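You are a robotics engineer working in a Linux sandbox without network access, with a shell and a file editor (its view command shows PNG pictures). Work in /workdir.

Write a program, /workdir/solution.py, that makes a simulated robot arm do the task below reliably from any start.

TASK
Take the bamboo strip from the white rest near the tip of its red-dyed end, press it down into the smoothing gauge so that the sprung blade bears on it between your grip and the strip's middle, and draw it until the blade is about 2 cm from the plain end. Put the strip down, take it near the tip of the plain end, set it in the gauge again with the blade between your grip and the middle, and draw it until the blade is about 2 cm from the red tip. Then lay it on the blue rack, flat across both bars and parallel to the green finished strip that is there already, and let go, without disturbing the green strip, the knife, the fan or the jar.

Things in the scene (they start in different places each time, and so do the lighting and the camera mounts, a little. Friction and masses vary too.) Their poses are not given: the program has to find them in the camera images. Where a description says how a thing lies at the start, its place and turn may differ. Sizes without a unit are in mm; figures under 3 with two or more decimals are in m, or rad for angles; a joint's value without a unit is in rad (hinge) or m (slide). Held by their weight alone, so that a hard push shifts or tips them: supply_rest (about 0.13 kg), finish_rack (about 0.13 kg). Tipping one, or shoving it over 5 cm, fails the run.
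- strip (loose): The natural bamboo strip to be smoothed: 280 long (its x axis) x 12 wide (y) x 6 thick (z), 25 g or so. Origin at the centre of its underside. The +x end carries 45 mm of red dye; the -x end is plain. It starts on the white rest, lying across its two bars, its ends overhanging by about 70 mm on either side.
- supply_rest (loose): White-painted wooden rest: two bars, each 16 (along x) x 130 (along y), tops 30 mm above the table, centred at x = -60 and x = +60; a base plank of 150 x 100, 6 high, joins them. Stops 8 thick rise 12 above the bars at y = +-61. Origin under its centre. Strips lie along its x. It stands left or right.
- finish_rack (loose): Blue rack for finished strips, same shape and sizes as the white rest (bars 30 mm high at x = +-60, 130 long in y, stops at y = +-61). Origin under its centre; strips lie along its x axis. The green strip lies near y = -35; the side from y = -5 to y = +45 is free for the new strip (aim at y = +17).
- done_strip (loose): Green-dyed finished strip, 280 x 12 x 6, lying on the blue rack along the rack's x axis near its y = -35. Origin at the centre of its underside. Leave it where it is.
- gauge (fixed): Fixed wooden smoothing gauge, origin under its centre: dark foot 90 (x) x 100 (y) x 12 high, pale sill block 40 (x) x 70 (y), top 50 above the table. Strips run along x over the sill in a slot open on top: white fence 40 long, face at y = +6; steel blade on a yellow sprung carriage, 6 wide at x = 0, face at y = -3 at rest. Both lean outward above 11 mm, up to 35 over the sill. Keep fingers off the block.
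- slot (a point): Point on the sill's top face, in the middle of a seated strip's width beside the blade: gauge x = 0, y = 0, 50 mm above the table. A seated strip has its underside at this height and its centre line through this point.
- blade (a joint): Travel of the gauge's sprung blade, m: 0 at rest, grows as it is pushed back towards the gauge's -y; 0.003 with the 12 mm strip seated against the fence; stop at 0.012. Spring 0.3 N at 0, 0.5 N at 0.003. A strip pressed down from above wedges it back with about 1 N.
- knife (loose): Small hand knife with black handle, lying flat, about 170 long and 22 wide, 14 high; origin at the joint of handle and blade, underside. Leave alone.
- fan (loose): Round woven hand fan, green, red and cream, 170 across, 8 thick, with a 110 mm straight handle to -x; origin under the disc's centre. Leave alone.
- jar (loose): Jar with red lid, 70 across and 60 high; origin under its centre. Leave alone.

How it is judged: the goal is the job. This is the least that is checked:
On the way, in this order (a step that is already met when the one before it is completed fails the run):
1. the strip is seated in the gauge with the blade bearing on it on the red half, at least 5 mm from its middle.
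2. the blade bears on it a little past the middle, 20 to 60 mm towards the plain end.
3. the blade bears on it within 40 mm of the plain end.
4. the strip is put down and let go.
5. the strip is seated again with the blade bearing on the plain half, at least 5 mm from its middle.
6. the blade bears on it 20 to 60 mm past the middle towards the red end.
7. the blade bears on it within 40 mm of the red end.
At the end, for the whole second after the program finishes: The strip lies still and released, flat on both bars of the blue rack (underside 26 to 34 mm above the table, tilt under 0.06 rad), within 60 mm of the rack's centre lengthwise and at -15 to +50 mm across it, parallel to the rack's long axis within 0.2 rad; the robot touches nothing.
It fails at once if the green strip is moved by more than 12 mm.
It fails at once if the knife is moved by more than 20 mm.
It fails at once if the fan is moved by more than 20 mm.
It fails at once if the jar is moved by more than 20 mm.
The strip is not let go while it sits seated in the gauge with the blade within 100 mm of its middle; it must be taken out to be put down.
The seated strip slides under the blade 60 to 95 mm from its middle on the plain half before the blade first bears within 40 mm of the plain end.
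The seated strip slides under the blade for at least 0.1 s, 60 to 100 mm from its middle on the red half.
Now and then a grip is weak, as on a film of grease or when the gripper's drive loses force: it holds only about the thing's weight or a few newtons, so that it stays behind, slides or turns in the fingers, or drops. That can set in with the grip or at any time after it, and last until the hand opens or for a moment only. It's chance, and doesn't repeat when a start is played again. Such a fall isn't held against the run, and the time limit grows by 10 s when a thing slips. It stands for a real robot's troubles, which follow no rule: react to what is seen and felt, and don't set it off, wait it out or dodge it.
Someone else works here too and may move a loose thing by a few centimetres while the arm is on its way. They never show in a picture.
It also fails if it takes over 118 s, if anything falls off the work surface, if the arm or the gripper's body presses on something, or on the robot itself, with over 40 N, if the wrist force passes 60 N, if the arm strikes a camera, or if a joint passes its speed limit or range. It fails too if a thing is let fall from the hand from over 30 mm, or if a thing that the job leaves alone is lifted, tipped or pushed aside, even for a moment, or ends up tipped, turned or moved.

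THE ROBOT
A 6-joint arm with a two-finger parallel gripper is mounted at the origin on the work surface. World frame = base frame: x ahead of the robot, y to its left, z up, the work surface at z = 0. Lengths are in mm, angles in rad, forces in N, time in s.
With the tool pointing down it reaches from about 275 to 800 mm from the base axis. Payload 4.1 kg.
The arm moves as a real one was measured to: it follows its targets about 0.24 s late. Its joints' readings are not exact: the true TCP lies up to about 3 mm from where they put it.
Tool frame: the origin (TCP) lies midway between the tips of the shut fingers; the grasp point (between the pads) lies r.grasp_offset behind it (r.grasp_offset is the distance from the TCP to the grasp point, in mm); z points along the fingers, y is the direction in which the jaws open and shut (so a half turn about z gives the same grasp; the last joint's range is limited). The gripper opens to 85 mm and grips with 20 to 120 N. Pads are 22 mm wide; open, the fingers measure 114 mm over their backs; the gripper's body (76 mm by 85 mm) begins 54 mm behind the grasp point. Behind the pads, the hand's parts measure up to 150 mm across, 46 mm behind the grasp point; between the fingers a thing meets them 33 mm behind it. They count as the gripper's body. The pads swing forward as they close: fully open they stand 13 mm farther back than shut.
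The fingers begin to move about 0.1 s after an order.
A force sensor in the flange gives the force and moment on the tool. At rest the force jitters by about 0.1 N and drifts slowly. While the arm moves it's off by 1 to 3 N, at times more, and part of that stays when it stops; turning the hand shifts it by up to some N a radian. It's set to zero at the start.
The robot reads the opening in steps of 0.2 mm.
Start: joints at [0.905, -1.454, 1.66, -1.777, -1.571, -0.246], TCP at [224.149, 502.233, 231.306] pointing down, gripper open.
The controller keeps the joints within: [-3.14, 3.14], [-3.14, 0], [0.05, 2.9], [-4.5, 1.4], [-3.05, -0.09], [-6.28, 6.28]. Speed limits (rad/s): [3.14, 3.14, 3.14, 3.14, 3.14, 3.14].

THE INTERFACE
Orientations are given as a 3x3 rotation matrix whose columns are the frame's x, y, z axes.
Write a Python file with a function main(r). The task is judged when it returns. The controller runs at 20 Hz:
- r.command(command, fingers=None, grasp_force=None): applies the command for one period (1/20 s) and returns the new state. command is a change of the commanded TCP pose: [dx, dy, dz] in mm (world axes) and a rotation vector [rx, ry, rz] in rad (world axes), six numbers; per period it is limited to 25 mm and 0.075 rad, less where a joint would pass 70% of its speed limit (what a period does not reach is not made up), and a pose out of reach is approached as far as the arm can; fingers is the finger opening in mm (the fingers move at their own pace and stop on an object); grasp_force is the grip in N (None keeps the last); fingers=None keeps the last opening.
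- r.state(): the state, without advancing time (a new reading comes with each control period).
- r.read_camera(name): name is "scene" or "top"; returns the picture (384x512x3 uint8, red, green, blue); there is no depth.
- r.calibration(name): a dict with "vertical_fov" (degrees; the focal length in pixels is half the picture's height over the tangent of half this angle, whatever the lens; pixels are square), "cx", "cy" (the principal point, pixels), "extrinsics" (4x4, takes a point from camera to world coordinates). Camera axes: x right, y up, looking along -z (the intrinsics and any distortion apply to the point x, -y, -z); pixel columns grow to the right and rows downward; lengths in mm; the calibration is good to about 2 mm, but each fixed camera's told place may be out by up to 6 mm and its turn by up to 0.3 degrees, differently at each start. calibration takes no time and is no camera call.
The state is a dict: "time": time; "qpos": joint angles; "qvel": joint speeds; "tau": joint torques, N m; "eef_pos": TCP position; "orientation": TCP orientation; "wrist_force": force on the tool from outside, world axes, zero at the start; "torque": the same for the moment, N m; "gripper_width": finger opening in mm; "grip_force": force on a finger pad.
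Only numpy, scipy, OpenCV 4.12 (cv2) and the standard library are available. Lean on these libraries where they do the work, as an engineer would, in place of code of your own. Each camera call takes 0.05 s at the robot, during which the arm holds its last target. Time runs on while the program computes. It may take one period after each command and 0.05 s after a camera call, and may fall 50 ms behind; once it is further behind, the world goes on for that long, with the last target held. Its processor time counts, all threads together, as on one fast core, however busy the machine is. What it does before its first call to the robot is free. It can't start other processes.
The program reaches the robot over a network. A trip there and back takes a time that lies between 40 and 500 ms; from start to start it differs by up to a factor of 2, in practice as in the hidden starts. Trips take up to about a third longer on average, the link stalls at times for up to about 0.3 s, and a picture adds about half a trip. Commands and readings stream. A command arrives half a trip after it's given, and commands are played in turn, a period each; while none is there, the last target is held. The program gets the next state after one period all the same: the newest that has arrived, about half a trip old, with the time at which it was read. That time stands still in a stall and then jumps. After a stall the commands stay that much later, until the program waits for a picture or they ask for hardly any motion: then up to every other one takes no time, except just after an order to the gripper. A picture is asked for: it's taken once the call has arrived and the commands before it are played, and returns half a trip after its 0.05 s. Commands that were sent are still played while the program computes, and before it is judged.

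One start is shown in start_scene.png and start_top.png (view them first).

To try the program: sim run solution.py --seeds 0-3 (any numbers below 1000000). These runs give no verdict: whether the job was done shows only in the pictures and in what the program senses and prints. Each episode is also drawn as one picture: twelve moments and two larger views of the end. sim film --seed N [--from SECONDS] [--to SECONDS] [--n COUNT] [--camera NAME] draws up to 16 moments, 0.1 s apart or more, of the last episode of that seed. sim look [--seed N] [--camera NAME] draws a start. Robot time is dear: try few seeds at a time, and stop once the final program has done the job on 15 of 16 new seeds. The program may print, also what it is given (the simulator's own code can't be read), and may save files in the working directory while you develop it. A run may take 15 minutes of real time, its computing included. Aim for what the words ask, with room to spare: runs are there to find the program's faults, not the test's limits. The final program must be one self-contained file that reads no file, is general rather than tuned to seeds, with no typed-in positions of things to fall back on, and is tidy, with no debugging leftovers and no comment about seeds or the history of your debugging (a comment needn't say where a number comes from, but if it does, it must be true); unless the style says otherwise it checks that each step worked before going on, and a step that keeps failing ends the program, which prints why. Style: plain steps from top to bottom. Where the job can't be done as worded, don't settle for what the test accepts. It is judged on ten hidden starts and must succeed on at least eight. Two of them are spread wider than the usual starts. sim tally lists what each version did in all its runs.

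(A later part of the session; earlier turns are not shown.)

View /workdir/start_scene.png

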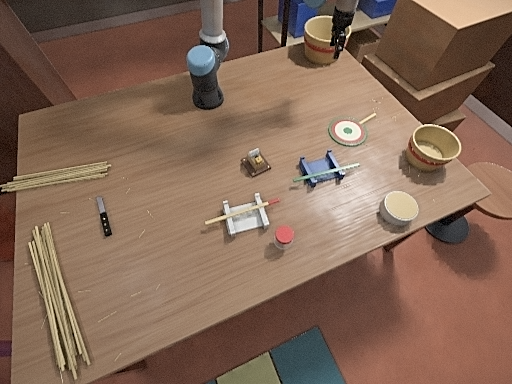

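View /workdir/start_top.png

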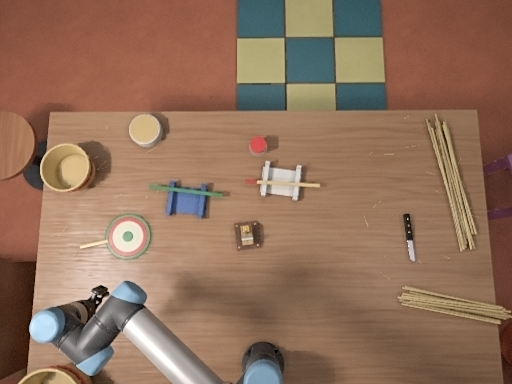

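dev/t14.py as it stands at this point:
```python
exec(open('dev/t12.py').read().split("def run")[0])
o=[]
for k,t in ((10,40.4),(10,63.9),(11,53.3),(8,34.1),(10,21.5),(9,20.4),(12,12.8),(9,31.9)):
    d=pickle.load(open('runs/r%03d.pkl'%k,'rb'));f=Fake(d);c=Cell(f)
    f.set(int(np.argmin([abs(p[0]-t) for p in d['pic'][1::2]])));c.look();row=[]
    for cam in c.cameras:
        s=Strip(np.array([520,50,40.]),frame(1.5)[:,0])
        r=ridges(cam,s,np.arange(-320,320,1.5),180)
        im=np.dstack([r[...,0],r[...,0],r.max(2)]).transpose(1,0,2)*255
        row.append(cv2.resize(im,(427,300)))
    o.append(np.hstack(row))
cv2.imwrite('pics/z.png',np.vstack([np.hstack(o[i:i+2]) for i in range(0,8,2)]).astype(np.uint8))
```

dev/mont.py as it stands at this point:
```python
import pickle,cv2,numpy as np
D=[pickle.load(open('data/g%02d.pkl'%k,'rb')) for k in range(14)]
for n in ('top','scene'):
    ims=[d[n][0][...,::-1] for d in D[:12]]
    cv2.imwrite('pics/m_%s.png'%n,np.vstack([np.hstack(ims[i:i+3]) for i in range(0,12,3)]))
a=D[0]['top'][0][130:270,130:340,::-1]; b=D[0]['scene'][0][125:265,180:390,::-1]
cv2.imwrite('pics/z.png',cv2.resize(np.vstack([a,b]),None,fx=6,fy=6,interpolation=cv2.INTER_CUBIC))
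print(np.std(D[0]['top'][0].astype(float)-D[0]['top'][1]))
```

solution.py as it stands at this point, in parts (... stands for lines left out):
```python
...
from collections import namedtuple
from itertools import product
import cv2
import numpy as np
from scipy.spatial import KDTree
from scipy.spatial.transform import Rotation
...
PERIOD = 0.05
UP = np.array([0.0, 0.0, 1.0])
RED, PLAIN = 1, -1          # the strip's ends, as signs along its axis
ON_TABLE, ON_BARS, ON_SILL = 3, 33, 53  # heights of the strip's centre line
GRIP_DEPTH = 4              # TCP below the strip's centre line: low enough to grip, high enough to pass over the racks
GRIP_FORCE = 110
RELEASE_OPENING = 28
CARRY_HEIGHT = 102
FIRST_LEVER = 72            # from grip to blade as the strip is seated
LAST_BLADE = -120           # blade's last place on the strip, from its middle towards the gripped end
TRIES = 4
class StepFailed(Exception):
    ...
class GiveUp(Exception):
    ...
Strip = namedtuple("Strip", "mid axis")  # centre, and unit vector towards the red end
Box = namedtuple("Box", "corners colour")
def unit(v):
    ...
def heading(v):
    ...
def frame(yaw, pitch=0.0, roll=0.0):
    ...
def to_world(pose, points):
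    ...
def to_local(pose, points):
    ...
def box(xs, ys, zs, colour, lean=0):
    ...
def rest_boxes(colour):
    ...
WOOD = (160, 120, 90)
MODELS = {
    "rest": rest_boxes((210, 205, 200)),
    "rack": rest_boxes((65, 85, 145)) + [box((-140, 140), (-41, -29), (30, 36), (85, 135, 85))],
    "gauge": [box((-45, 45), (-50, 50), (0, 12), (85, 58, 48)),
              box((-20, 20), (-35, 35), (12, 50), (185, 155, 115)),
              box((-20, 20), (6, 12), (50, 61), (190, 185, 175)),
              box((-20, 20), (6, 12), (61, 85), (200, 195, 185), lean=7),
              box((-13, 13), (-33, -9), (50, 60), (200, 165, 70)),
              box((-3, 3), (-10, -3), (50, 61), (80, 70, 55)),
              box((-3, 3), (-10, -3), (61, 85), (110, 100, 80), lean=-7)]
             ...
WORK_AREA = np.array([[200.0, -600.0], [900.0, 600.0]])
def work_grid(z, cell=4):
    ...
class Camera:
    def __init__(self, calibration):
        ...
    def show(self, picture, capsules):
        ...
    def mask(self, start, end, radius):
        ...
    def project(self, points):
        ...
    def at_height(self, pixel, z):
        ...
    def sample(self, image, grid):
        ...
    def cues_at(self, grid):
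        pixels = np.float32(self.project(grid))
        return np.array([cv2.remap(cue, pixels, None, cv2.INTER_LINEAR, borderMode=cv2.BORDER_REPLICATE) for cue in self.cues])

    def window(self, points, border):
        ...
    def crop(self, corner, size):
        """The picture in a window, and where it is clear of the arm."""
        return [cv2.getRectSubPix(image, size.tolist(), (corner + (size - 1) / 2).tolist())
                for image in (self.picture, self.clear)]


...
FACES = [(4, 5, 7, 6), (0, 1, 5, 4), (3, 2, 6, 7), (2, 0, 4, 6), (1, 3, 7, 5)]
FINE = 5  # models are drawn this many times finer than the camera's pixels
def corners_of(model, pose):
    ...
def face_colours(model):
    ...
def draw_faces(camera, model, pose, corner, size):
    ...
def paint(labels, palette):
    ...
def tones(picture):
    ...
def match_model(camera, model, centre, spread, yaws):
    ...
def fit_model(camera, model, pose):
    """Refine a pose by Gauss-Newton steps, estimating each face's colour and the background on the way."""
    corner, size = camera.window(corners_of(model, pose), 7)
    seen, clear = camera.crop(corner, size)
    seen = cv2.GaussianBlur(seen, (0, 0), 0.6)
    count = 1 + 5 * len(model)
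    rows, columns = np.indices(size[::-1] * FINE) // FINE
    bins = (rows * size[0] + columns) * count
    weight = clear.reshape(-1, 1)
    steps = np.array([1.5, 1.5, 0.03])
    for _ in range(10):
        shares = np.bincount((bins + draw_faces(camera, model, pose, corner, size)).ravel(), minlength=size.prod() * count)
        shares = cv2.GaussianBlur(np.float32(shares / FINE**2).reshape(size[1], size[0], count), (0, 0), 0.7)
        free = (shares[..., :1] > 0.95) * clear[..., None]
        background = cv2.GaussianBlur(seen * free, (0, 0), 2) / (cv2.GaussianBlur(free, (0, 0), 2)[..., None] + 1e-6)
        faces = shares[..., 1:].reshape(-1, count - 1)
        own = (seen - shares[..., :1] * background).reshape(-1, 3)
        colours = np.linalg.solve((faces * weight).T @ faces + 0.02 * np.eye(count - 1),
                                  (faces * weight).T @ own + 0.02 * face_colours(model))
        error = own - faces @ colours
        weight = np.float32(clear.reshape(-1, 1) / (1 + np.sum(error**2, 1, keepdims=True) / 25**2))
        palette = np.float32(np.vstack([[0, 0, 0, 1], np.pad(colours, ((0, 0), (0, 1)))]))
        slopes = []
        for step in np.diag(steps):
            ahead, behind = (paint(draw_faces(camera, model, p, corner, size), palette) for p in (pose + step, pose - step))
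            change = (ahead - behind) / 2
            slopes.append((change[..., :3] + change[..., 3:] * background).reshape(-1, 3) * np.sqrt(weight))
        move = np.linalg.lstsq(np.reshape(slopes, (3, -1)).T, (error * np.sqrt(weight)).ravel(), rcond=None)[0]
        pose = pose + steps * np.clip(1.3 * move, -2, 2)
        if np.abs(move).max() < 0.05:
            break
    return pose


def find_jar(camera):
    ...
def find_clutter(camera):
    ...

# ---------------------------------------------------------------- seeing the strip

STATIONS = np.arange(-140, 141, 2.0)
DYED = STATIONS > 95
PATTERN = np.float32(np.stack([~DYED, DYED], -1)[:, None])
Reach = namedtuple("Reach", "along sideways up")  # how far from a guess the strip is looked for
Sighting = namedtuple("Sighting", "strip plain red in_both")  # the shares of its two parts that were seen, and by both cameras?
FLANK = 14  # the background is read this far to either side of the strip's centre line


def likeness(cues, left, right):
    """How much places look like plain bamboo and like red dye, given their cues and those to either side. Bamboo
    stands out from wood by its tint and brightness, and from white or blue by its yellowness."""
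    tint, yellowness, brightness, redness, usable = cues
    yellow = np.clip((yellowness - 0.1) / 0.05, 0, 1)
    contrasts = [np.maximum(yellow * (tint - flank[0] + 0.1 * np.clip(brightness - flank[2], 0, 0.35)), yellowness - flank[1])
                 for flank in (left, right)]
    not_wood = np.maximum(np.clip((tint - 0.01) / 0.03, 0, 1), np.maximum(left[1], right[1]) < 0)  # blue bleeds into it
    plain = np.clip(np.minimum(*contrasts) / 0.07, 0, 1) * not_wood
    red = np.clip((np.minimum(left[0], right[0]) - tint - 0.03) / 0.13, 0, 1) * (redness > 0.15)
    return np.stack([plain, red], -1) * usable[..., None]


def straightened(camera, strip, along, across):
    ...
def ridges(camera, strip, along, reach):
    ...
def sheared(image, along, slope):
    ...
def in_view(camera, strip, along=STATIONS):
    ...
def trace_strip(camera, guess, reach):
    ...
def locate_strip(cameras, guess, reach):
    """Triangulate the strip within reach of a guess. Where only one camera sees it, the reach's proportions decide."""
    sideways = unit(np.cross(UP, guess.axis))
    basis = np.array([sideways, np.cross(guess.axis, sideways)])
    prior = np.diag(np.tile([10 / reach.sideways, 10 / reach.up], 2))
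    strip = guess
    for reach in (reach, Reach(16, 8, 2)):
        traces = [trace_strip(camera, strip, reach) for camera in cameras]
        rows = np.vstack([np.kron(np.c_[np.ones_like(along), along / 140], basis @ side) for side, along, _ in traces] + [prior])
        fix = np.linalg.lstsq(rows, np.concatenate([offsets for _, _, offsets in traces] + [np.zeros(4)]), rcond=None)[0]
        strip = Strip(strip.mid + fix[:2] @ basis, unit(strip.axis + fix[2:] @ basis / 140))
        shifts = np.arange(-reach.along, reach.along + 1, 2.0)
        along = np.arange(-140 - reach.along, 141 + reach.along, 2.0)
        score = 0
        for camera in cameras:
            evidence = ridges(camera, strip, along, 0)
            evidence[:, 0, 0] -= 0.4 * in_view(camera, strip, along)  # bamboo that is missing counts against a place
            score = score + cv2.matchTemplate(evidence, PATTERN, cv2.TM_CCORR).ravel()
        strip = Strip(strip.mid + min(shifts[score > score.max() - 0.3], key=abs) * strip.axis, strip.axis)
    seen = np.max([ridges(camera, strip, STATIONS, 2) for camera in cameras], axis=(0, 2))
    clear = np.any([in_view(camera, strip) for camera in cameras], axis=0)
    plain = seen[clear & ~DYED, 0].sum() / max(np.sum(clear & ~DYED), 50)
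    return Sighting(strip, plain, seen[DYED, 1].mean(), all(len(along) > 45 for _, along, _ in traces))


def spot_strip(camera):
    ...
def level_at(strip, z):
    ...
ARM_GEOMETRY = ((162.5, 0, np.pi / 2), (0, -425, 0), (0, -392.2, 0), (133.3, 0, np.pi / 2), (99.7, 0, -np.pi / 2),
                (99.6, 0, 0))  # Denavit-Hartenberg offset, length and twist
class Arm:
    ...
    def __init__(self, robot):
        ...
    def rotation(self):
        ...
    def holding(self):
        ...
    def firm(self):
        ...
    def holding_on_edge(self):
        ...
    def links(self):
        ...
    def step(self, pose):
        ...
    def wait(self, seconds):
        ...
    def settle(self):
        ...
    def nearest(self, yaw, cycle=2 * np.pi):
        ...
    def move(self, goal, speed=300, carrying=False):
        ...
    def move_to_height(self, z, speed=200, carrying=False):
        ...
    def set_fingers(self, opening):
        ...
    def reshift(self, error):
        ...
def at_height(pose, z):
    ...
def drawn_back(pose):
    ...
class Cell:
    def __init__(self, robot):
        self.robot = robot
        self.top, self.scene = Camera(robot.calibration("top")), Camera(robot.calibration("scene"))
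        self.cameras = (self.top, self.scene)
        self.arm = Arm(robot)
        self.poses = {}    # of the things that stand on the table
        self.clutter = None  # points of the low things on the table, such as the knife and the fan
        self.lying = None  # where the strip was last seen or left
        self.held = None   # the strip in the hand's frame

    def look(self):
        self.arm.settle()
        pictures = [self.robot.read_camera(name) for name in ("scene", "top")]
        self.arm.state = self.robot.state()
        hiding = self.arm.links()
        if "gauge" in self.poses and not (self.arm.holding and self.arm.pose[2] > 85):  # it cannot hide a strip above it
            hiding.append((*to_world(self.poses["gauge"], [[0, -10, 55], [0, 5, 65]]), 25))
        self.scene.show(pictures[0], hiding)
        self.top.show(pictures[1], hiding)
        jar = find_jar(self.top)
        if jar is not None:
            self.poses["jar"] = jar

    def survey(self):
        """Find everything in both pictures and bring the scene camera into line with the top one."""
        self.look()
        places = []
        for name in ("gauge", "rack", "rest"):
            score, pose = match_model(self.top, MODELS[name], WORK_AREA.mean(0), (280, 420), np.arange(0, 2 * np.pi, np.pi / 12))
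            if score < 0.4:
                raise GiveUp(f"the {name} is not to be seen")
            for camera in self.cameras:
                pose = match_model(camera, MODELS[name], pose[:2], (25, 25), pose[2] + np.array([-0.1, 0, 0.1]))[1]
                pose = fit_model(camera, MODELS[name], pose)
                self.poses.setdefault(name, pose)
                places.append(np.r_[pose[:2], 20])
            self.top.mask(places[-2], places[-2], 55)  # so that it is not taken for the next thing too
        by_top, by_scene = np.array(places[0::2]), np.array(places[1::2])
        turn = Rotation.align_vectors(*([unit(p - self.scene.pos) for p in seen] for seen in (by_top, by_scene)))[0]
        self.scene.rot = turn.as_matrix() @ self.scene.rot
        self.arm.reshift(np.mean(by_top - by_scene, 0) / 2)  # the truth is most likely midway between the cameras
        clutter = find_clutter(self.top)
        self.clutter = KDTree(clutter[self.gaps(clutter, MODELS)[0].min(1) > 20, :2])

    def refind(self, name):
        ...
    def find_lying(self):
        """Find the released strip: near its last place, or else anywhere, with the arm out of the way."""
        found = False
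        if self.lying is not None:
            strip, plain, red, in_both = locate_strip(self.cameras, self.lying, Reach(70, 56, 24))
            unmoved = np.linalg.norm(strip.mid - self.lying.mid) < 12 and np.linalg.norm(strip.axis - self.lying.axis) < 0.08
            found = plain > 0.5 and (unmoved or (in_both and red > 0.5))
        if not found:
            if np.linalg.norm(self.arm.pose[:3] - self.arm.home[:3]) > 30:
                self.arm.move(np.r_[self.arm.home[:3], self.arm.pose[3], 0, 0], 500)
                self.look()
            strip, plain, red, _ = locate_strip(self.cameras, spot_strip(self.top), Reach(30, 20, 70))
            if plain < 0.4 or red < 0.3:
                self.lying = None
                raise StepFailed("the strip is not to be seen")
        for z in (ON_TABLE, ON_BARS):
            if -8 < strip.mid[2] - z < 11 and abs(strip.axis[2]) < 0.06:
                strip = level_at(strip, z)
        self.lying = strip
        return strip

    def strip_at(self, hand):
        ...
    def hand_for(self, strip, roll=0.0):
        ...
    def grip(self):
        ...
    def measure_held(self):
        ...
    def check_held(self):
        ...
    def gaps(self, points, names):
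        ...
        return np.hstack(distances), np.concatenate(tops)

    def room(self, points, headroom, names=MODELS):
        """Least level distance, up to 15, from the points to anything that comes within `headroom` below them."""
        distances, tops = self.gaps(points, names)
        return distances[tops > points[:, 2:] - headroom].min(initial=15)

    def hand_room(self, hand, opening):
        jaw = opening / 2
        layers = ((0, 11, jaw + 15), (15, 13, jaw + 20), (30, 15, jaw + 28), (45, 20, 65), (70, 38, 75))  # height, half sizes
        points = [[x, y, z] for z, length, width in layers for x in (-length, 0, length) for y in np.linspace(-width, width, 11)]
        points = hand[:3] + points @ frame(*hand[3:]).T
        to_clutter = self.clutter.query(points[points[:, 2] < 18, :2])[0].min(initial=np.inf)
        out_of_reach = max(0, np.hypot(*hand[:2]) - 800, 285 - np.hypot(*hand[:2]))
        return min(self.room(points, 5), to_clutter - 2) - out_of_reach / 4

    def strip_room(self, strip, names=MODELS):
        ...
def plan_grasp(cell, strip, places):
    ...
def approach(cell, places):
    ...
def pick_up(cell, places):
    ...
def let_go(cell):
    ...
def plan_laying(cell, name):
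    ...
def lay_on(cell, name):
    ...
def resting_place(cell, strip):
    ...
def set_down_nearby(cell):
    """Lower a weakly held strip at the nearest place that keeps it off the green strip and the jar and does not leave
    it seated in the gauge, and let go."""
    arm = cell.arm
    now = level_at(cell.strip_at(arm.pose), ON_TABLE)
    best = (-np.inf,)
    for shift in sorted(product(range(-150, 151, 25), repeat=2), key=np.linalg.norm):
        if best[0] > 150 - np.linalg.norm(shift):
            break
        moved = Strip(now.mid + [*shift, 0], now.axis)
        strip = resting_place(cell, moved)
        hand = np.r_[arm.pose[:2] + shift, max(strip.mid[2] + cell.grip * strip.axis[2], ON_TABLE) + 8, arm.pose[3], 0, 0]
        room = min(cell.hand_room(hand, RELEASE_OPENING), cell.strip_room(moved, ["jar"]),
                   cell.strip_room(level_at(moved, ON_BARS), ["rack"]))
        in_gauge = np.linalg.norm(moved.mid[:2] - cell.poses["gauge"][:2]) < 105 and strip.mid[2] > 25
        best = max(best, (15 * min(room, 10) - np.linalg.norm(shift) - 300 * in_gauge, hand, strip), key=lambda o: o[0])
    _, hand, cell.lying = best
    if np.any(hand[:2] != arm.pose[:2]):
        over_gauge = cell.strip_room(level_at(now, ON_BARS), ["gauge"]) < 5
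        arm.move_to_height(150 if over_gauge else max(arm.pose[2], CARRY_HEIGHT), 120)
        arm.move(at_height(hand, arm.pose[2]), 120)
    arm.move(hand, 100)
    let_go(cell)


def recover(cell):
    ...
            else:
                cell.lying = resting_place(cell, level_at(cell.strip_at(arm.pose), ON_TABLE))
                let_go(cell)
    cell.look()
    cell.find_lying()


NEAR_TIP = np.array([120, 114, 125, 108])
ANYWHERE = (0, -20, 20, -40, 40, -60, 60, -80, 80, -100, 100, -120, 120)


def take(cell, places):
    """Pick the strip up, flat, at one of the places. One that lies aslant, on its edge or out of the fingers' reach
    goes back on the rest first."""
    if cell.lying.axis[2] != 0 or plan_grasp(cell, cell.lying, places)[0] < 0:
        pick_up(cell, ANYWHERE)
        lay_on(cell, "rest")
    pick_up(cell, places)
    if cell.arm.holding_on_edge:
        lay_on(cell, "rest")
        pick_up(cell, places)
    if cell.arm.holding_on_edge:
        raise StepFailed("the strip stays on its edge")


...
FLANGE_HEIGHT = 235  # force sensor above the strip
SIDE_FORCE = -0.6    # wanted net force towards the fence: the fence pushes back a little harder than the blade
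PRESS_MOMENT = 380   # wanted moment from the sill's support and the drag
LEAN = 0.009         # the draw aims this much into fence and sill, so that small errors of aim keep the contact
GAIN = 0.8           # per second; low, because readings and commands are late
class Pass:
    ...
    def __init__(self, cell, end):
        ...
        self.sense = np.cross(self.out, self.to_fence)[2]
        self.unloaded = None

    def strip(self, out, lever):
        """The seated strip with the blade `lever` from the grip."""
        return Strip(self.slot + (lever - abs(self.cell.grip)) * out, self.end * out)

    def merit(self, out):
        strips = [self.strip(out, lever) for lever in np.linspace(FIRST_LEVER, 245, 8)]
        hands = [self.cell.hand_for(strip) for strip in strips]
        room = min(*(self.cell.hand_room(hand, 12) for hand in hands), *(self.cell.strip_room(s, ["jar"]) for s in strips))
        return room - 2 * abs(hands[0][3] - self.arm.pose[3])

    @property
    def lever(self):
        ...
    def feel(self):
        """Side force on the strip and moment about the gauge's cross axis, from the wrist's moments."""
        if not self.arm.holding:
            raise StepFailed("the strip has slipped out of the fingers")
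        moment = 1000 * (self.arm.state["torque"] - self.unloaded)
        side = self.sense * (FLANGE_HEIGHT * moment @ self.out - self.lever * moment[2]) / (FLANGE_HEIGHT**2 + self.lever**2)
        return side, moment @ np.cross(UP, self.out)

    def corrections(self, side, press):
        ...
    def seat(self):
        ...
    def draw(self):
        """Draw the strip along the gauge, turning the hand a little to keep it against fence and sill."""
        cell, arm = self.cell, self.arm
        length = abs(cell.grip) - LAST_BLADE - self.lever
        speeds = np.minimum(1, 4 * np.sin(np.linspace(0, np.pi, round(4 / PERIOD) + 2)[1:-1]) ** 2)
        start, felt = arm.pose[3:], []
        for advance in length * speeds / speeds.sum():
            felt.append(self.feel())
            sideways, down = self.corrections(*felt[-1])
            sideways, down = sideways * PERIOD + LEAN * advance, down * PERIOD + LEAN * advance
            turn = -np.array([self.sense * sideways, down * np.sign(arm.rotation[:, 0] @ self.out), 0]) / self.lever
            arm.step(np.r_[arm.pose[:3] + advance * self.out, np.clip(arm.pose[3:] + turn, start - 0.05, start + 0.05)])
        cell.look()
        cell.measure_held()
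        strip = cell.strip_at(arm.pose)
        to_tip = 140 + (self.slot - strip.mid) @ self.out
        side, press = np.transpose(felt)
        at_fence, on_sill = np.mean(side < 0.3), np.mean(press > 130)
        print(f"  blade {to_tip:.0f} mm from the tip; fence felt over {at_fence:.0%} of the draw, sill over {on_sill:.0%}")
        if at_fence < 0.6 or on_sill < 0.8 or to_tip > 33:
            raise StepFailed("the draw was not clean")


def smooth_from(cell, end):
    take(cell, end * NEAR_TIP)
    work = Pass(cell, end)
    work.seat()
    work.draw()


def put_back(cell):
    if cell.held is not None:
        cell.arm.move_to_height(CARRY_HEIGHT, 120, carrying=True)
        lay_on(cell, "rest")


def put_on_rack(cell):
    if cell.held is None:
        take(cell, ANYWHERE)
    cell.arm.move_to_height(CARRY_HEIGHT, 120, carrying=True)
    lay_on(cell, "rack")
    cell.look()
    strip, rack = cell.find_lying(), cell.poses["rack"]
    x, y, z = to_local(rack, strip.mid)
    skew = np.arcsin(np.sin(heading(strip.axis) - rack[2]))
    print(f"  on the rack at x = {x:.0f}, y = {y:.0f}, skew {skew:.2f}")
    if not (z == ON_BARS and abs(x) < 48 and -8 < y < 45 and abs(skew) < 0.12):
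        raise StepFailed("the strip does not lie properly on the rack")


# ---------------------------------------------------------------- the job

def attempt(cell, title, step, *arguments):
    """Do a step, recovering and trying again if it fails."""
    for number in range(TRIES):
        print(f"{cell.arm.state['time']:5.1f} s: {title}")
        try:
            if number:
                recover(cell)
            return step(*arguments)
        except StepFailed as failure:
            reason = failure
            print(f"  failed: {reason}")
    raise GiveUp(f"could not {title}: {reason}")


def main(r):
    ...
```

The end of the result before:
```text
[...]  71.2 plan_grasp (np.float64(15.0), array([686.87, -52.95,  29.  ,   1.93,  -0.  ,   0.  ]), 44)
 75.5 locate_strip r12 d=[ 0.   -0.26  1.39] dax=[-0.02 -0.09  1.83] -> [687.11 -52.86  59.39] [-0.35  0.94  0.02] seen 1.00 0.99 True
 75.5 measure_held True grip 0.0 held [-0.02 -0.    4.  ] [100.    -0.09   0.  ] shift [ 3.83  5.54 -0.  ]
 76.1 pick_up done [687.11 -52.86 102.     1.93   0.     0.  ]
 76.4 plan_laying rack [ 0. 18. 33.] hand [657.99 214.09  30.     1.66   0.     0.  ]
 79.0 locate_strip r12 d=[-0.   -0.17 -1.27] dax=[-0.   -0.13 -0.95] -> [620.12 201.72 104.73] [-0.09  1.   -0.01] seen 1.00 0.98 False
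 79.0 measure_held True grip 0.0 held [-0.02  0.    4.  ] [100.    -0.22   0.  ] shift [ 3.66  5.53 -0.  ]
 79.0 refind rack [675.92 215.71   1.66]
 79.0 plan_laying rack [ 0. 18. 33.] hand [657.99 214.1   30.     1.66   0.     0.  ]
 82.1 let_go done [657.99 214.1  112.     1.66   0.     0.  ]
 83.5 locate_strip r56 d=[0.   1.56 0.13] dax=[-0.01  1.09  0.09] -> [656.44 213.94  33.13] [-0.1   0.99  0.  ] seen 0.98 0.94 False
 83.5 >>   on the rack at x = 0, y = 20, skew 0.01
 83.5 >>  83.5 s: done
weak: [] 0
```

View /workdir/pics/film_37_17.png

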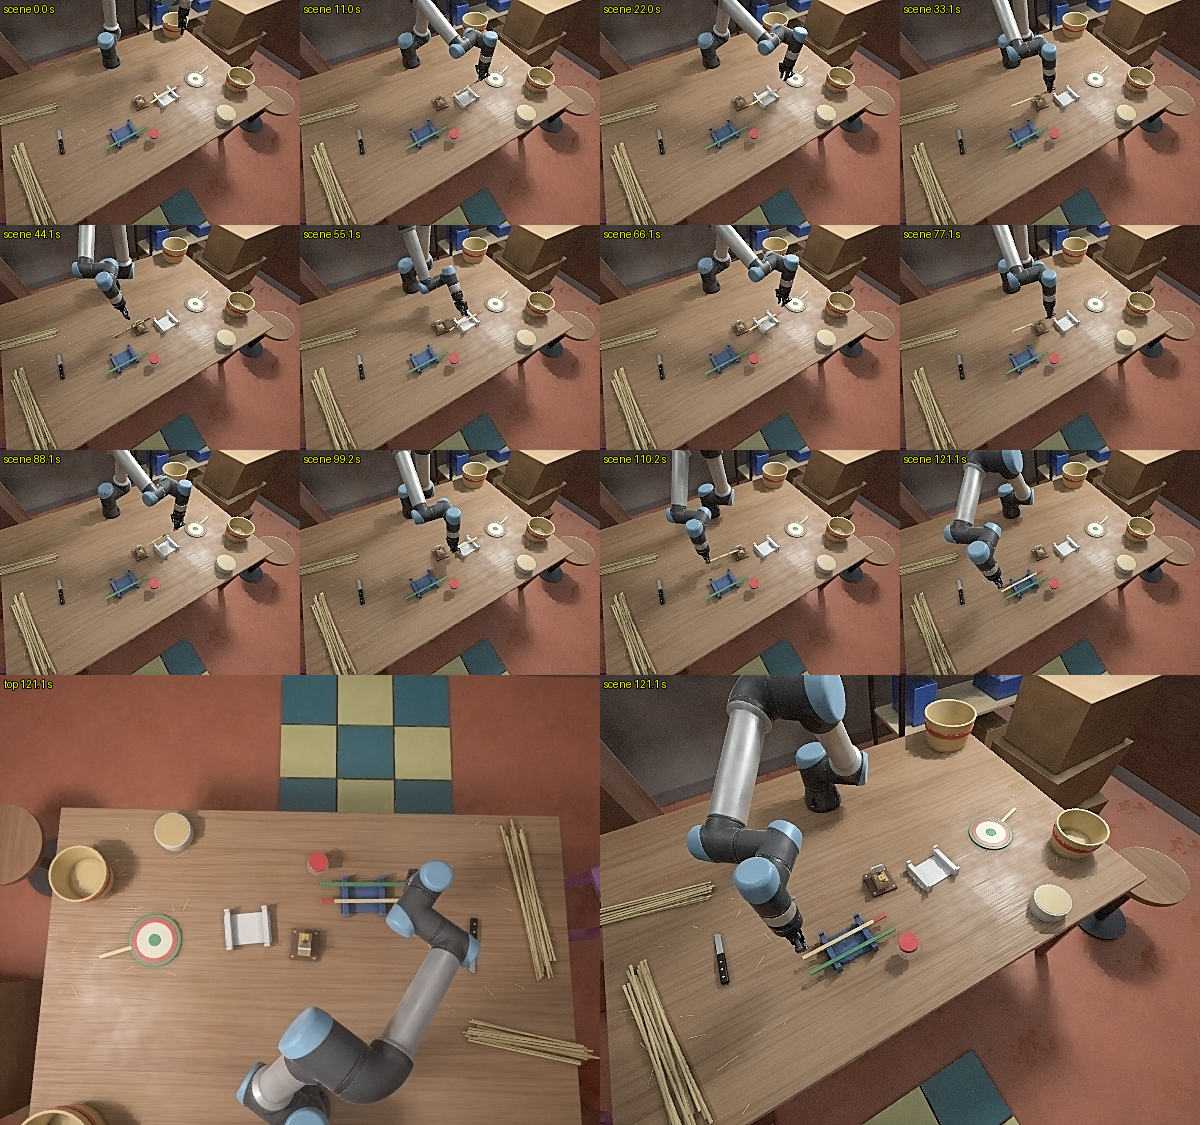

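```bash
cd /workdir && python3 - <<'E'
import pickle,numpy as np,cv2
T=[]
for k in (9,10,11,12,13,14,15,16,17,18,19,20):
    d=pickle.load(open('runs/r%03d.pkl'%k,'rb'));P=[p for p in d['pic'] if p[1]=='scene']
    a=cv2.GaussianBlur(P[0][2].astype(np.float32),(0,0),.7);b=cv2.GaussianBlur(P[-1][2].astype(np.float32),(0,0),.7)
    x=(128+1.5*(b-a*np.median(b/ (a+1)))).clip(0,255).astype(np.uint8)[90:300,70:420,::-1].copy();cv2.putText(x,str(k),(5,20),0,.7,(0,0,0),2);T.append(cv2.resize(x,None,fx=1.4,fy=1.4))
cv2.imwrite('pics/z.png',np.vstack([np.hstack(T[i:i+3]) for i in range(0,12,3)]))
E
```

View /workdir/pics/z.png

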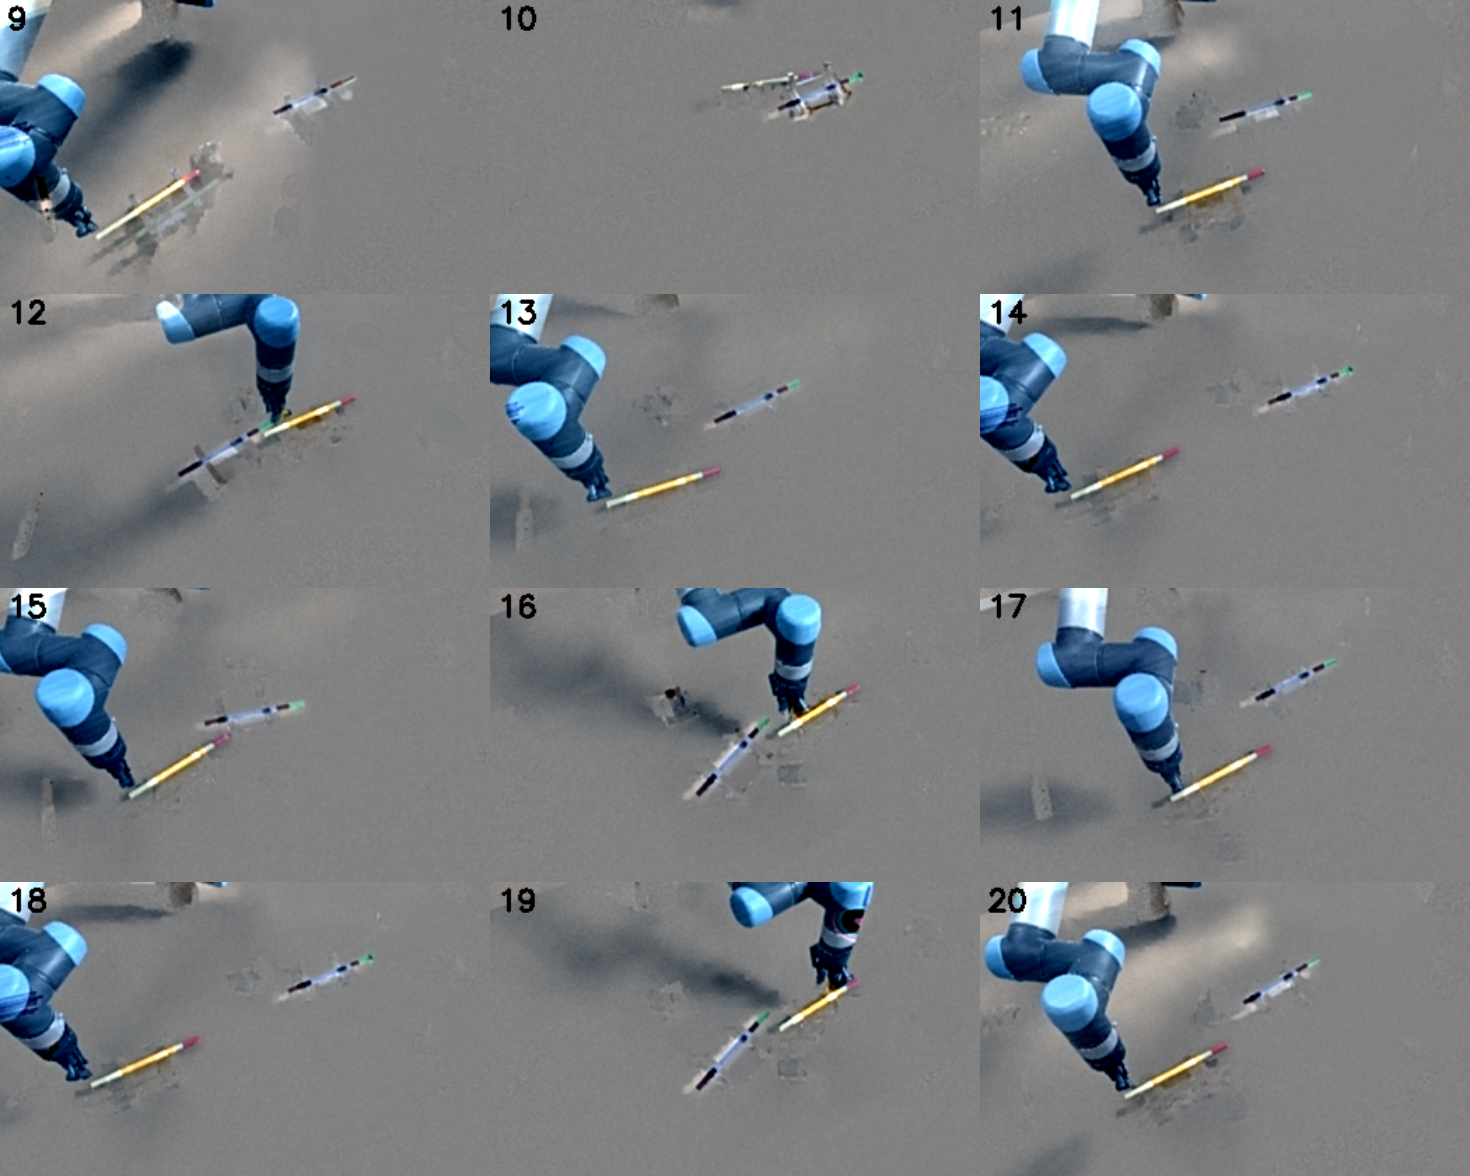

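```bash
cd /workdir && python3 - <<'E'
s=open('solution.py').read()
def rep(a,b):
    global s
    assert s.count(a)==1,(a,s.count(a))
    s=s.replace(a,b)
rep('''def take(cell, places):
    """Pick the strip up, flat, at one of the places. One that lies aslant, on its edge or out of the fingers' reach
    goes back on the rest first."""
    if cell.lying.axis[2] != 0 or plan_grasp(cell, cell.lying, places)[0] < 0:
        pick_up(cell, ANYWHERE)
        lay_on(cell, "rest")
    pick_up(cell, places)
''','''def take(cell, places):
    """Pick the strip up, flat, at one of the places. One that lies on its edge is turned over on the rest first."""
    pick_up(cell, places)
''')
rep('''def smooth_from(cell, end):
    take(cell, end * NEAR_TIP)
''','''# ---------------------------------------------------------------- the job

def smooth_from(cell, end):
    """Take the strip near one tip, seat it in the gauge and draw it through."""
    aslant = cell.lying.axis[2] != 0
    if aslant or plan_grasp(cell, cell.lying, end * NEAR_TIP)[0] < 0:  # it has come down in an awkward place
        pick_up(cell, ANYWHERE)
        lay_on(cell, "rest")
    take(cell, end * NEAR_TIP)
''')
rep('''# ---------------------------------------------------------------- the job

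def attempt(''','''def attempt(''')
rep('''def put_back(cell):
    if cell.held is not None:
''','''def put_back(cell):
    """Lift the strip out of the gauge and lay it on the rest, unless a recovery has put it down already."""
    if cell.held is not None:
''')
rep('''def put_on_rack(cell):
''','''def put_on_rack(cell):
    """Lay the strip on the rack and check how it lies."""
''')
rep('''NEAR_TIP = np.array([120, 114, 125, 108])
ANYWHERE = (0, -20, 20, -40, 40, -60, 60, -80, 80, -100, 100, -120, 120)


''','')
rep('''TRIES = 4
''','''NEAR_TIP = np.array([120, 114, 125, 108])  # places to grip, from the strip's middle, best first
ANYWHERE = (0, -20, 20, -40, 40, -60, 60, -80, 80, -100, 100, -120, 120)
TRIES = 5
''')
rep('''        if "gauge" in self.poses and not (self.arm.holding and self.arm.pose[2] > 85):  # it cannot hide a strip above it
''','''        strip_above_gauge = self.arm.holding and self.arm.pose[2] > 85
        if "gauge" in self.poses and not strip_above_gauge:
''')
rep('''"""The picture in a window, and where it is clear of the arm."""''','''"""The picture in a window, and where it is not hidden."""''')
rep('''Sighting = namedtuple("Sighting", "strip plain red in_both")  # the shares of its two parts that were seen, and by both cameras?
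''','''Sighting = namedtuple("Sighting", "strip plain red in_both")  # with the shares of its two parts that were seen
''')
rep('''        pixels = np.float32(self.project(grid))
        return np.array([cv2.remap(cue, pixels, None, cv2.INTER_LINEAR, borderMode=cv2.BORDER_REPLICATE) for cue in self.cues])
''','''        pixels = np.float32(self.project(grid))
        return np.array([cv2.remap(cue, pixels, None, cv2.INTER_LINEAR, borderMode=cv2.BORDER_REPLICATE)
                         for cue in self.cues])
''')
rep('''        shares = np.bincount((bins + draw_faces(camera, model, pose, corner, size)).ravel(), minlength=size.prod() * count)
''','''        labels = draw_faces(camera, model, pose, corner, size)
        shares = np.bincount((bins + labels).ravel(), minlength=size.prod() * count)
''')
rep('''            ahead, behind = (paint(draw_faces(camera, model, p, corner, size), palette) for p in (pose + step, pose - step))
''','''            ahead, behind = (paint(draw_faces(camera, model, pose + s, corner, size), palette) for s in (step, -step))
''')
rep('''    contrasts = [np.maximum(yellow * (tint - flank[0] + 0.1 * np.clip(brightness - flank[2], 0, 0.35)), yellowness - flank[1])
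                 for flank in (left, right)]
''','''    contrasts = [np.maximum(yellow * (tint - flank[0] + 0.1 * np.clip(brightness - flank[2], 0, 0.35)),
                            yellowness - flank[1]) for flank in (left, right)]
''')
rep('''    not_wood = np.maximum(np.clip((tint - 0.01) / 0.03, 0, 1), np.maximum(left[1], right[1]) < 0)  # blue bleeds into it
''','''    on_blue = np.maximum(left[1], right[1]) < 0  # blue bleeds into the strip's tint
    not_wood = np.maximum(np.clip((tint - 0.01) / 0.03, 0, 1), on_blue)
''')
rep('''        rows = np.vstack([np.kron(np.c_[np.ones_like(along), along / 140], basis @ side) for side, along, _ in traces] + [prior])
        fix = np.linalg.lstsq(rows, np.concatenate([offsets for _, _, offsets in traces] + [np.zeros(4)]), rcond=None)[0]
''','''        rows = [np.kron(np.c_[np.ones_like(along), along / 140], basis @ side) for side, along, _ in traces]
        offsets = [offset for _, _, offset in traces]
        fix = np.linalg.lstsq(np.vstack([*rows, prior]), np.concatenate([*offsets, np.zeros(4)]), rcond=None)[0]
''')
rep('''    for reach in (reach, Reach(16, 8, 2)):
        traces = [trace_strip(camera, strip, reach) for camera in cameras]''','''    for span in (reach, Reach(16, 8, 2)):
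        traces = [trace_strip(camera, strip, span) for camera in cameras]''')
rep('''        shifts = np.arange(-reach.along, reach.along + 1, 2.0)
        along = np.arange(-140 - reach.along, 141 + reach.along, 2.0)
''','''        shifts = np.arange(-span.along, span.along + 1, 2.0)
        along = np.arange(-140 - span.along, 141 + span.along, 2.0)
''')
rep('''        places = []
        for name in ("gauge", "rack", "rest"):
            score, pose = match_model(self.top, MODELS[name], WORK_AREA.mean(0), (280, 420), np.arange(0, 2 * np.pi, np.pi / 12))
''','''        places, yaws = [], np.arange(0, 2 * np.pi, np.pi / 12)
        for name in ("gauge", "rack", "rest"):
            score, pose = match_model(self.top, MODELS[name], WORK_AREA.mean(0), (280, 420), yaws)
''')
rep('''            unmoved = np.linalg.norm(strip.mid - self.lying.mid) < 12 and np.linalg.norm(strip.axis - self.lying.axis) < 0.08
''','''            unmoved = (np.linalg.norm(strip.mid - self.lying.mid) < 12
                       and np.linalg.norm(strip.axis - self.lying.axis) < 0.08)
''')
rep('''        layers = ((0, 11, jaw + 15), (15, 13, jaw + 20), (30, 15, jaw + 28), (45, 20, 65), (70, 38, 75))  # height, half sizes
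        points = [[x, y, z] for z, length, width in layers for x in (-length, 0, length) for y in np.linspace(-width, width, 11)]
''','''        layers = ((0, 11, jaw + 15), (15, 13, jaw + 20), (30, 15, jaw + 28), (45, 20, 65), (70, 38, 75))
        points = [[x, y, z] for z, half_length, half_width in layers
                  for x in (-half_length, 0, half_length) for y in np.linspace(-half_width, half_width, 11)]
''')
rep('''    def hand_room(self, hand, opening):
''','''    def hand_room(self, hand, opening):
        """Room around the hand at a pose; less where the arm can hardly reach it."""
''')
rep('''        side = self.sense * (FLANGE_HEIGHT * moment @ self.out - self.lever * moment[2]) / (FLANGE_HEIGHT**2 + self.lever**2)
        return side, moment @ np.cross(UP, self.out)
''','''        side = (FLANGE_HEIGHT * moment @ self.out - self.lever * moment[2]) / (FLANGE_HEIGHT**2 + self.lever**2)
        return self.sense * side, moment @ np.cross(UP, self.out)
''')
rep('''        room = min(*(self.cell.hand_room(hand, 12) for hand in hands), *(self.cell.strip_room(s, ["jar"]) for s in strips))
''','''        room = min(*(self.cell.hand_room(hand, 12) for hand in hands),
                   *(self.cell.strip_room(strip, ["jar"]) for strip in strips))
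''')
rep('''    def merit(self, out):
''','''    def merit(self, out):
        """How good a direction is to draw in: room for hand and strip, and little turning."""
''')
rep('''        print(f"  blade {to_tip:.0f} mm from the tip; fence felt over {at_fence:.0%} of the draw, sill over {on_sill:.0%}")
''','''        print(f"  blade {to_tip:.0f} mm from the tip; fence felt over {at_fence:.0%} of the draw, sill {on_sill:.0%}")
''')
rep('''        hand = np.r_[arm.pose[:2] + shift, max(strip.mid[2] + cell.grip * strip.axis[2], ON_TABLE) + 8, arm.pose[3], 0, 0]
''','''        height = max(strip.mid[2] + cell.grip * strip.axis[2], ON_TABLE) + 8
        hand = np.r_[arm.pose[:2] + shift, height, arm.pose[3], 0, 0]
''')
rep('''        best = max(best, (15 * min(room, 10) - np.linalg.norm(shift) - 300 * in_gauge, hand, strip), key=lambda o: o[0])
''','''        merit = 15 * min(room, 10) - np.linalg.norm(shift) - 300 * in_gauge
        best = max(best, (merit, hand, strip), key=lambda o: o[0])
''')
rep('''        self.poses = {}    # of the things that stand on the table
        self.clutter = None  # points of the low things on the table, such as the knife and the fan
        self.lying = None  # where the strip was last seen or left
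        self.held = None   # the strip in the hand's frame
''','''        self.poses = {}      # of the things that stand on the table
        self.clutter = None  # points of the low things on the table, such as the knife and the fan
        self.lying = None    # where the strip was last seen or left
        self.held = None     # the strip in the hand's frame
''')
rep('''    def look(self):
''','''    def look(self):
        """Take both pictures with the arm at rest."""
''')
open('solution.py','w').write(s)
E
awk 'length>120{print FILENAME": "FNR": "length}' solution.py; python3 -m pyflakes solution.py 2>&1 | head; sed -n '/^# -* the job/,$p' solution.py
```

```text
# ---------------------------------------------------------------- the job

def smooth_from(cell, end):
    """Take the strip near one tip, seat it in the gauge and draw it through."""
    aslant = cell.lying.axis[2] != 0
    if aslant or plan_grasp(cell, cell.lying, end * NEAR_TIP)[0] < 0:  # it has come down in an awkward place
        pick_up(cell, ANYWHERE)
        lay_on(cell, "rest")
    take(cell, end * NEAR_TIP)
    work = Pass(cell, end)
    work.seat()
    work.draw()


def put_back(cell):
    """Lift the strip out of the gauge and lay it on the rest, unless a recovery has put it down already."""
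    if cell.held is not None:
        cell.arm.move_to_height(CARRY_HEIGHT, 120, carrying=True)
        lay_on(cell, "rest")


def put_on_rack(cell):
    """Lay the strip on the rack and check how it lies."""
    if cell.held is None:
        take(cell, ANYWHERE)
    cell.arm.move_to_height(CARRY_HEIGHT, 120, carrying=True)
    lay_on(cell, "rack")
    cell.look()
    strip, rack = cell.find_lying(), cell.poses["rack"]
    x, y, z = to_local(rack, strip.mid)
    skew = np.arcsin(np.sin(heading(strip.axis) - rack[2]))
    print(f"  on the rack at x = {x:.0f}, y = {y:.0f}, skew {skew:.2f}")
    if not (z == ON_BARS and abs(x) < 48 and -8 < y < 45 and abs(skew) < 0.12):
        raise StepFailed("the strip does not lie properly on the rack")


def attempt(cell, title, step, *arguments):
    """Do a step, recovering and trying again if it fails."""
    for number in range(TRIES):
        print(f"{cell.arm.state['time']:5.1f} s: {title}")
        try:
            if number:
                recover(cell)
            return step(*arguments)
        except StepFailed as failure:
            reason = failure
            print(f"  failed: {reason}")
    raise GiveUp(f"could not {title}: {reason}")


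def main(r):
    cell = Cell(r)
    try:
        cell.survey()
        attempt(cell, "find the strip", cell.find_lying)
        attempt(cell, "smooth it, held by the red end", smooth_from, cell, RED)
        attempt(cell, "put it down", put_back, cell)
        attempt(cell, "smooth it, held by the plain end", smooth_from, cell, PLAIN)
        attempt(cell, "lay it on the rack", put_on_rack, cell)
        print(f"{cell.arm.state['time']:5.1f} s: done")
    except GiveUp as reason:
        print(f"Stopped: {reason}")
```

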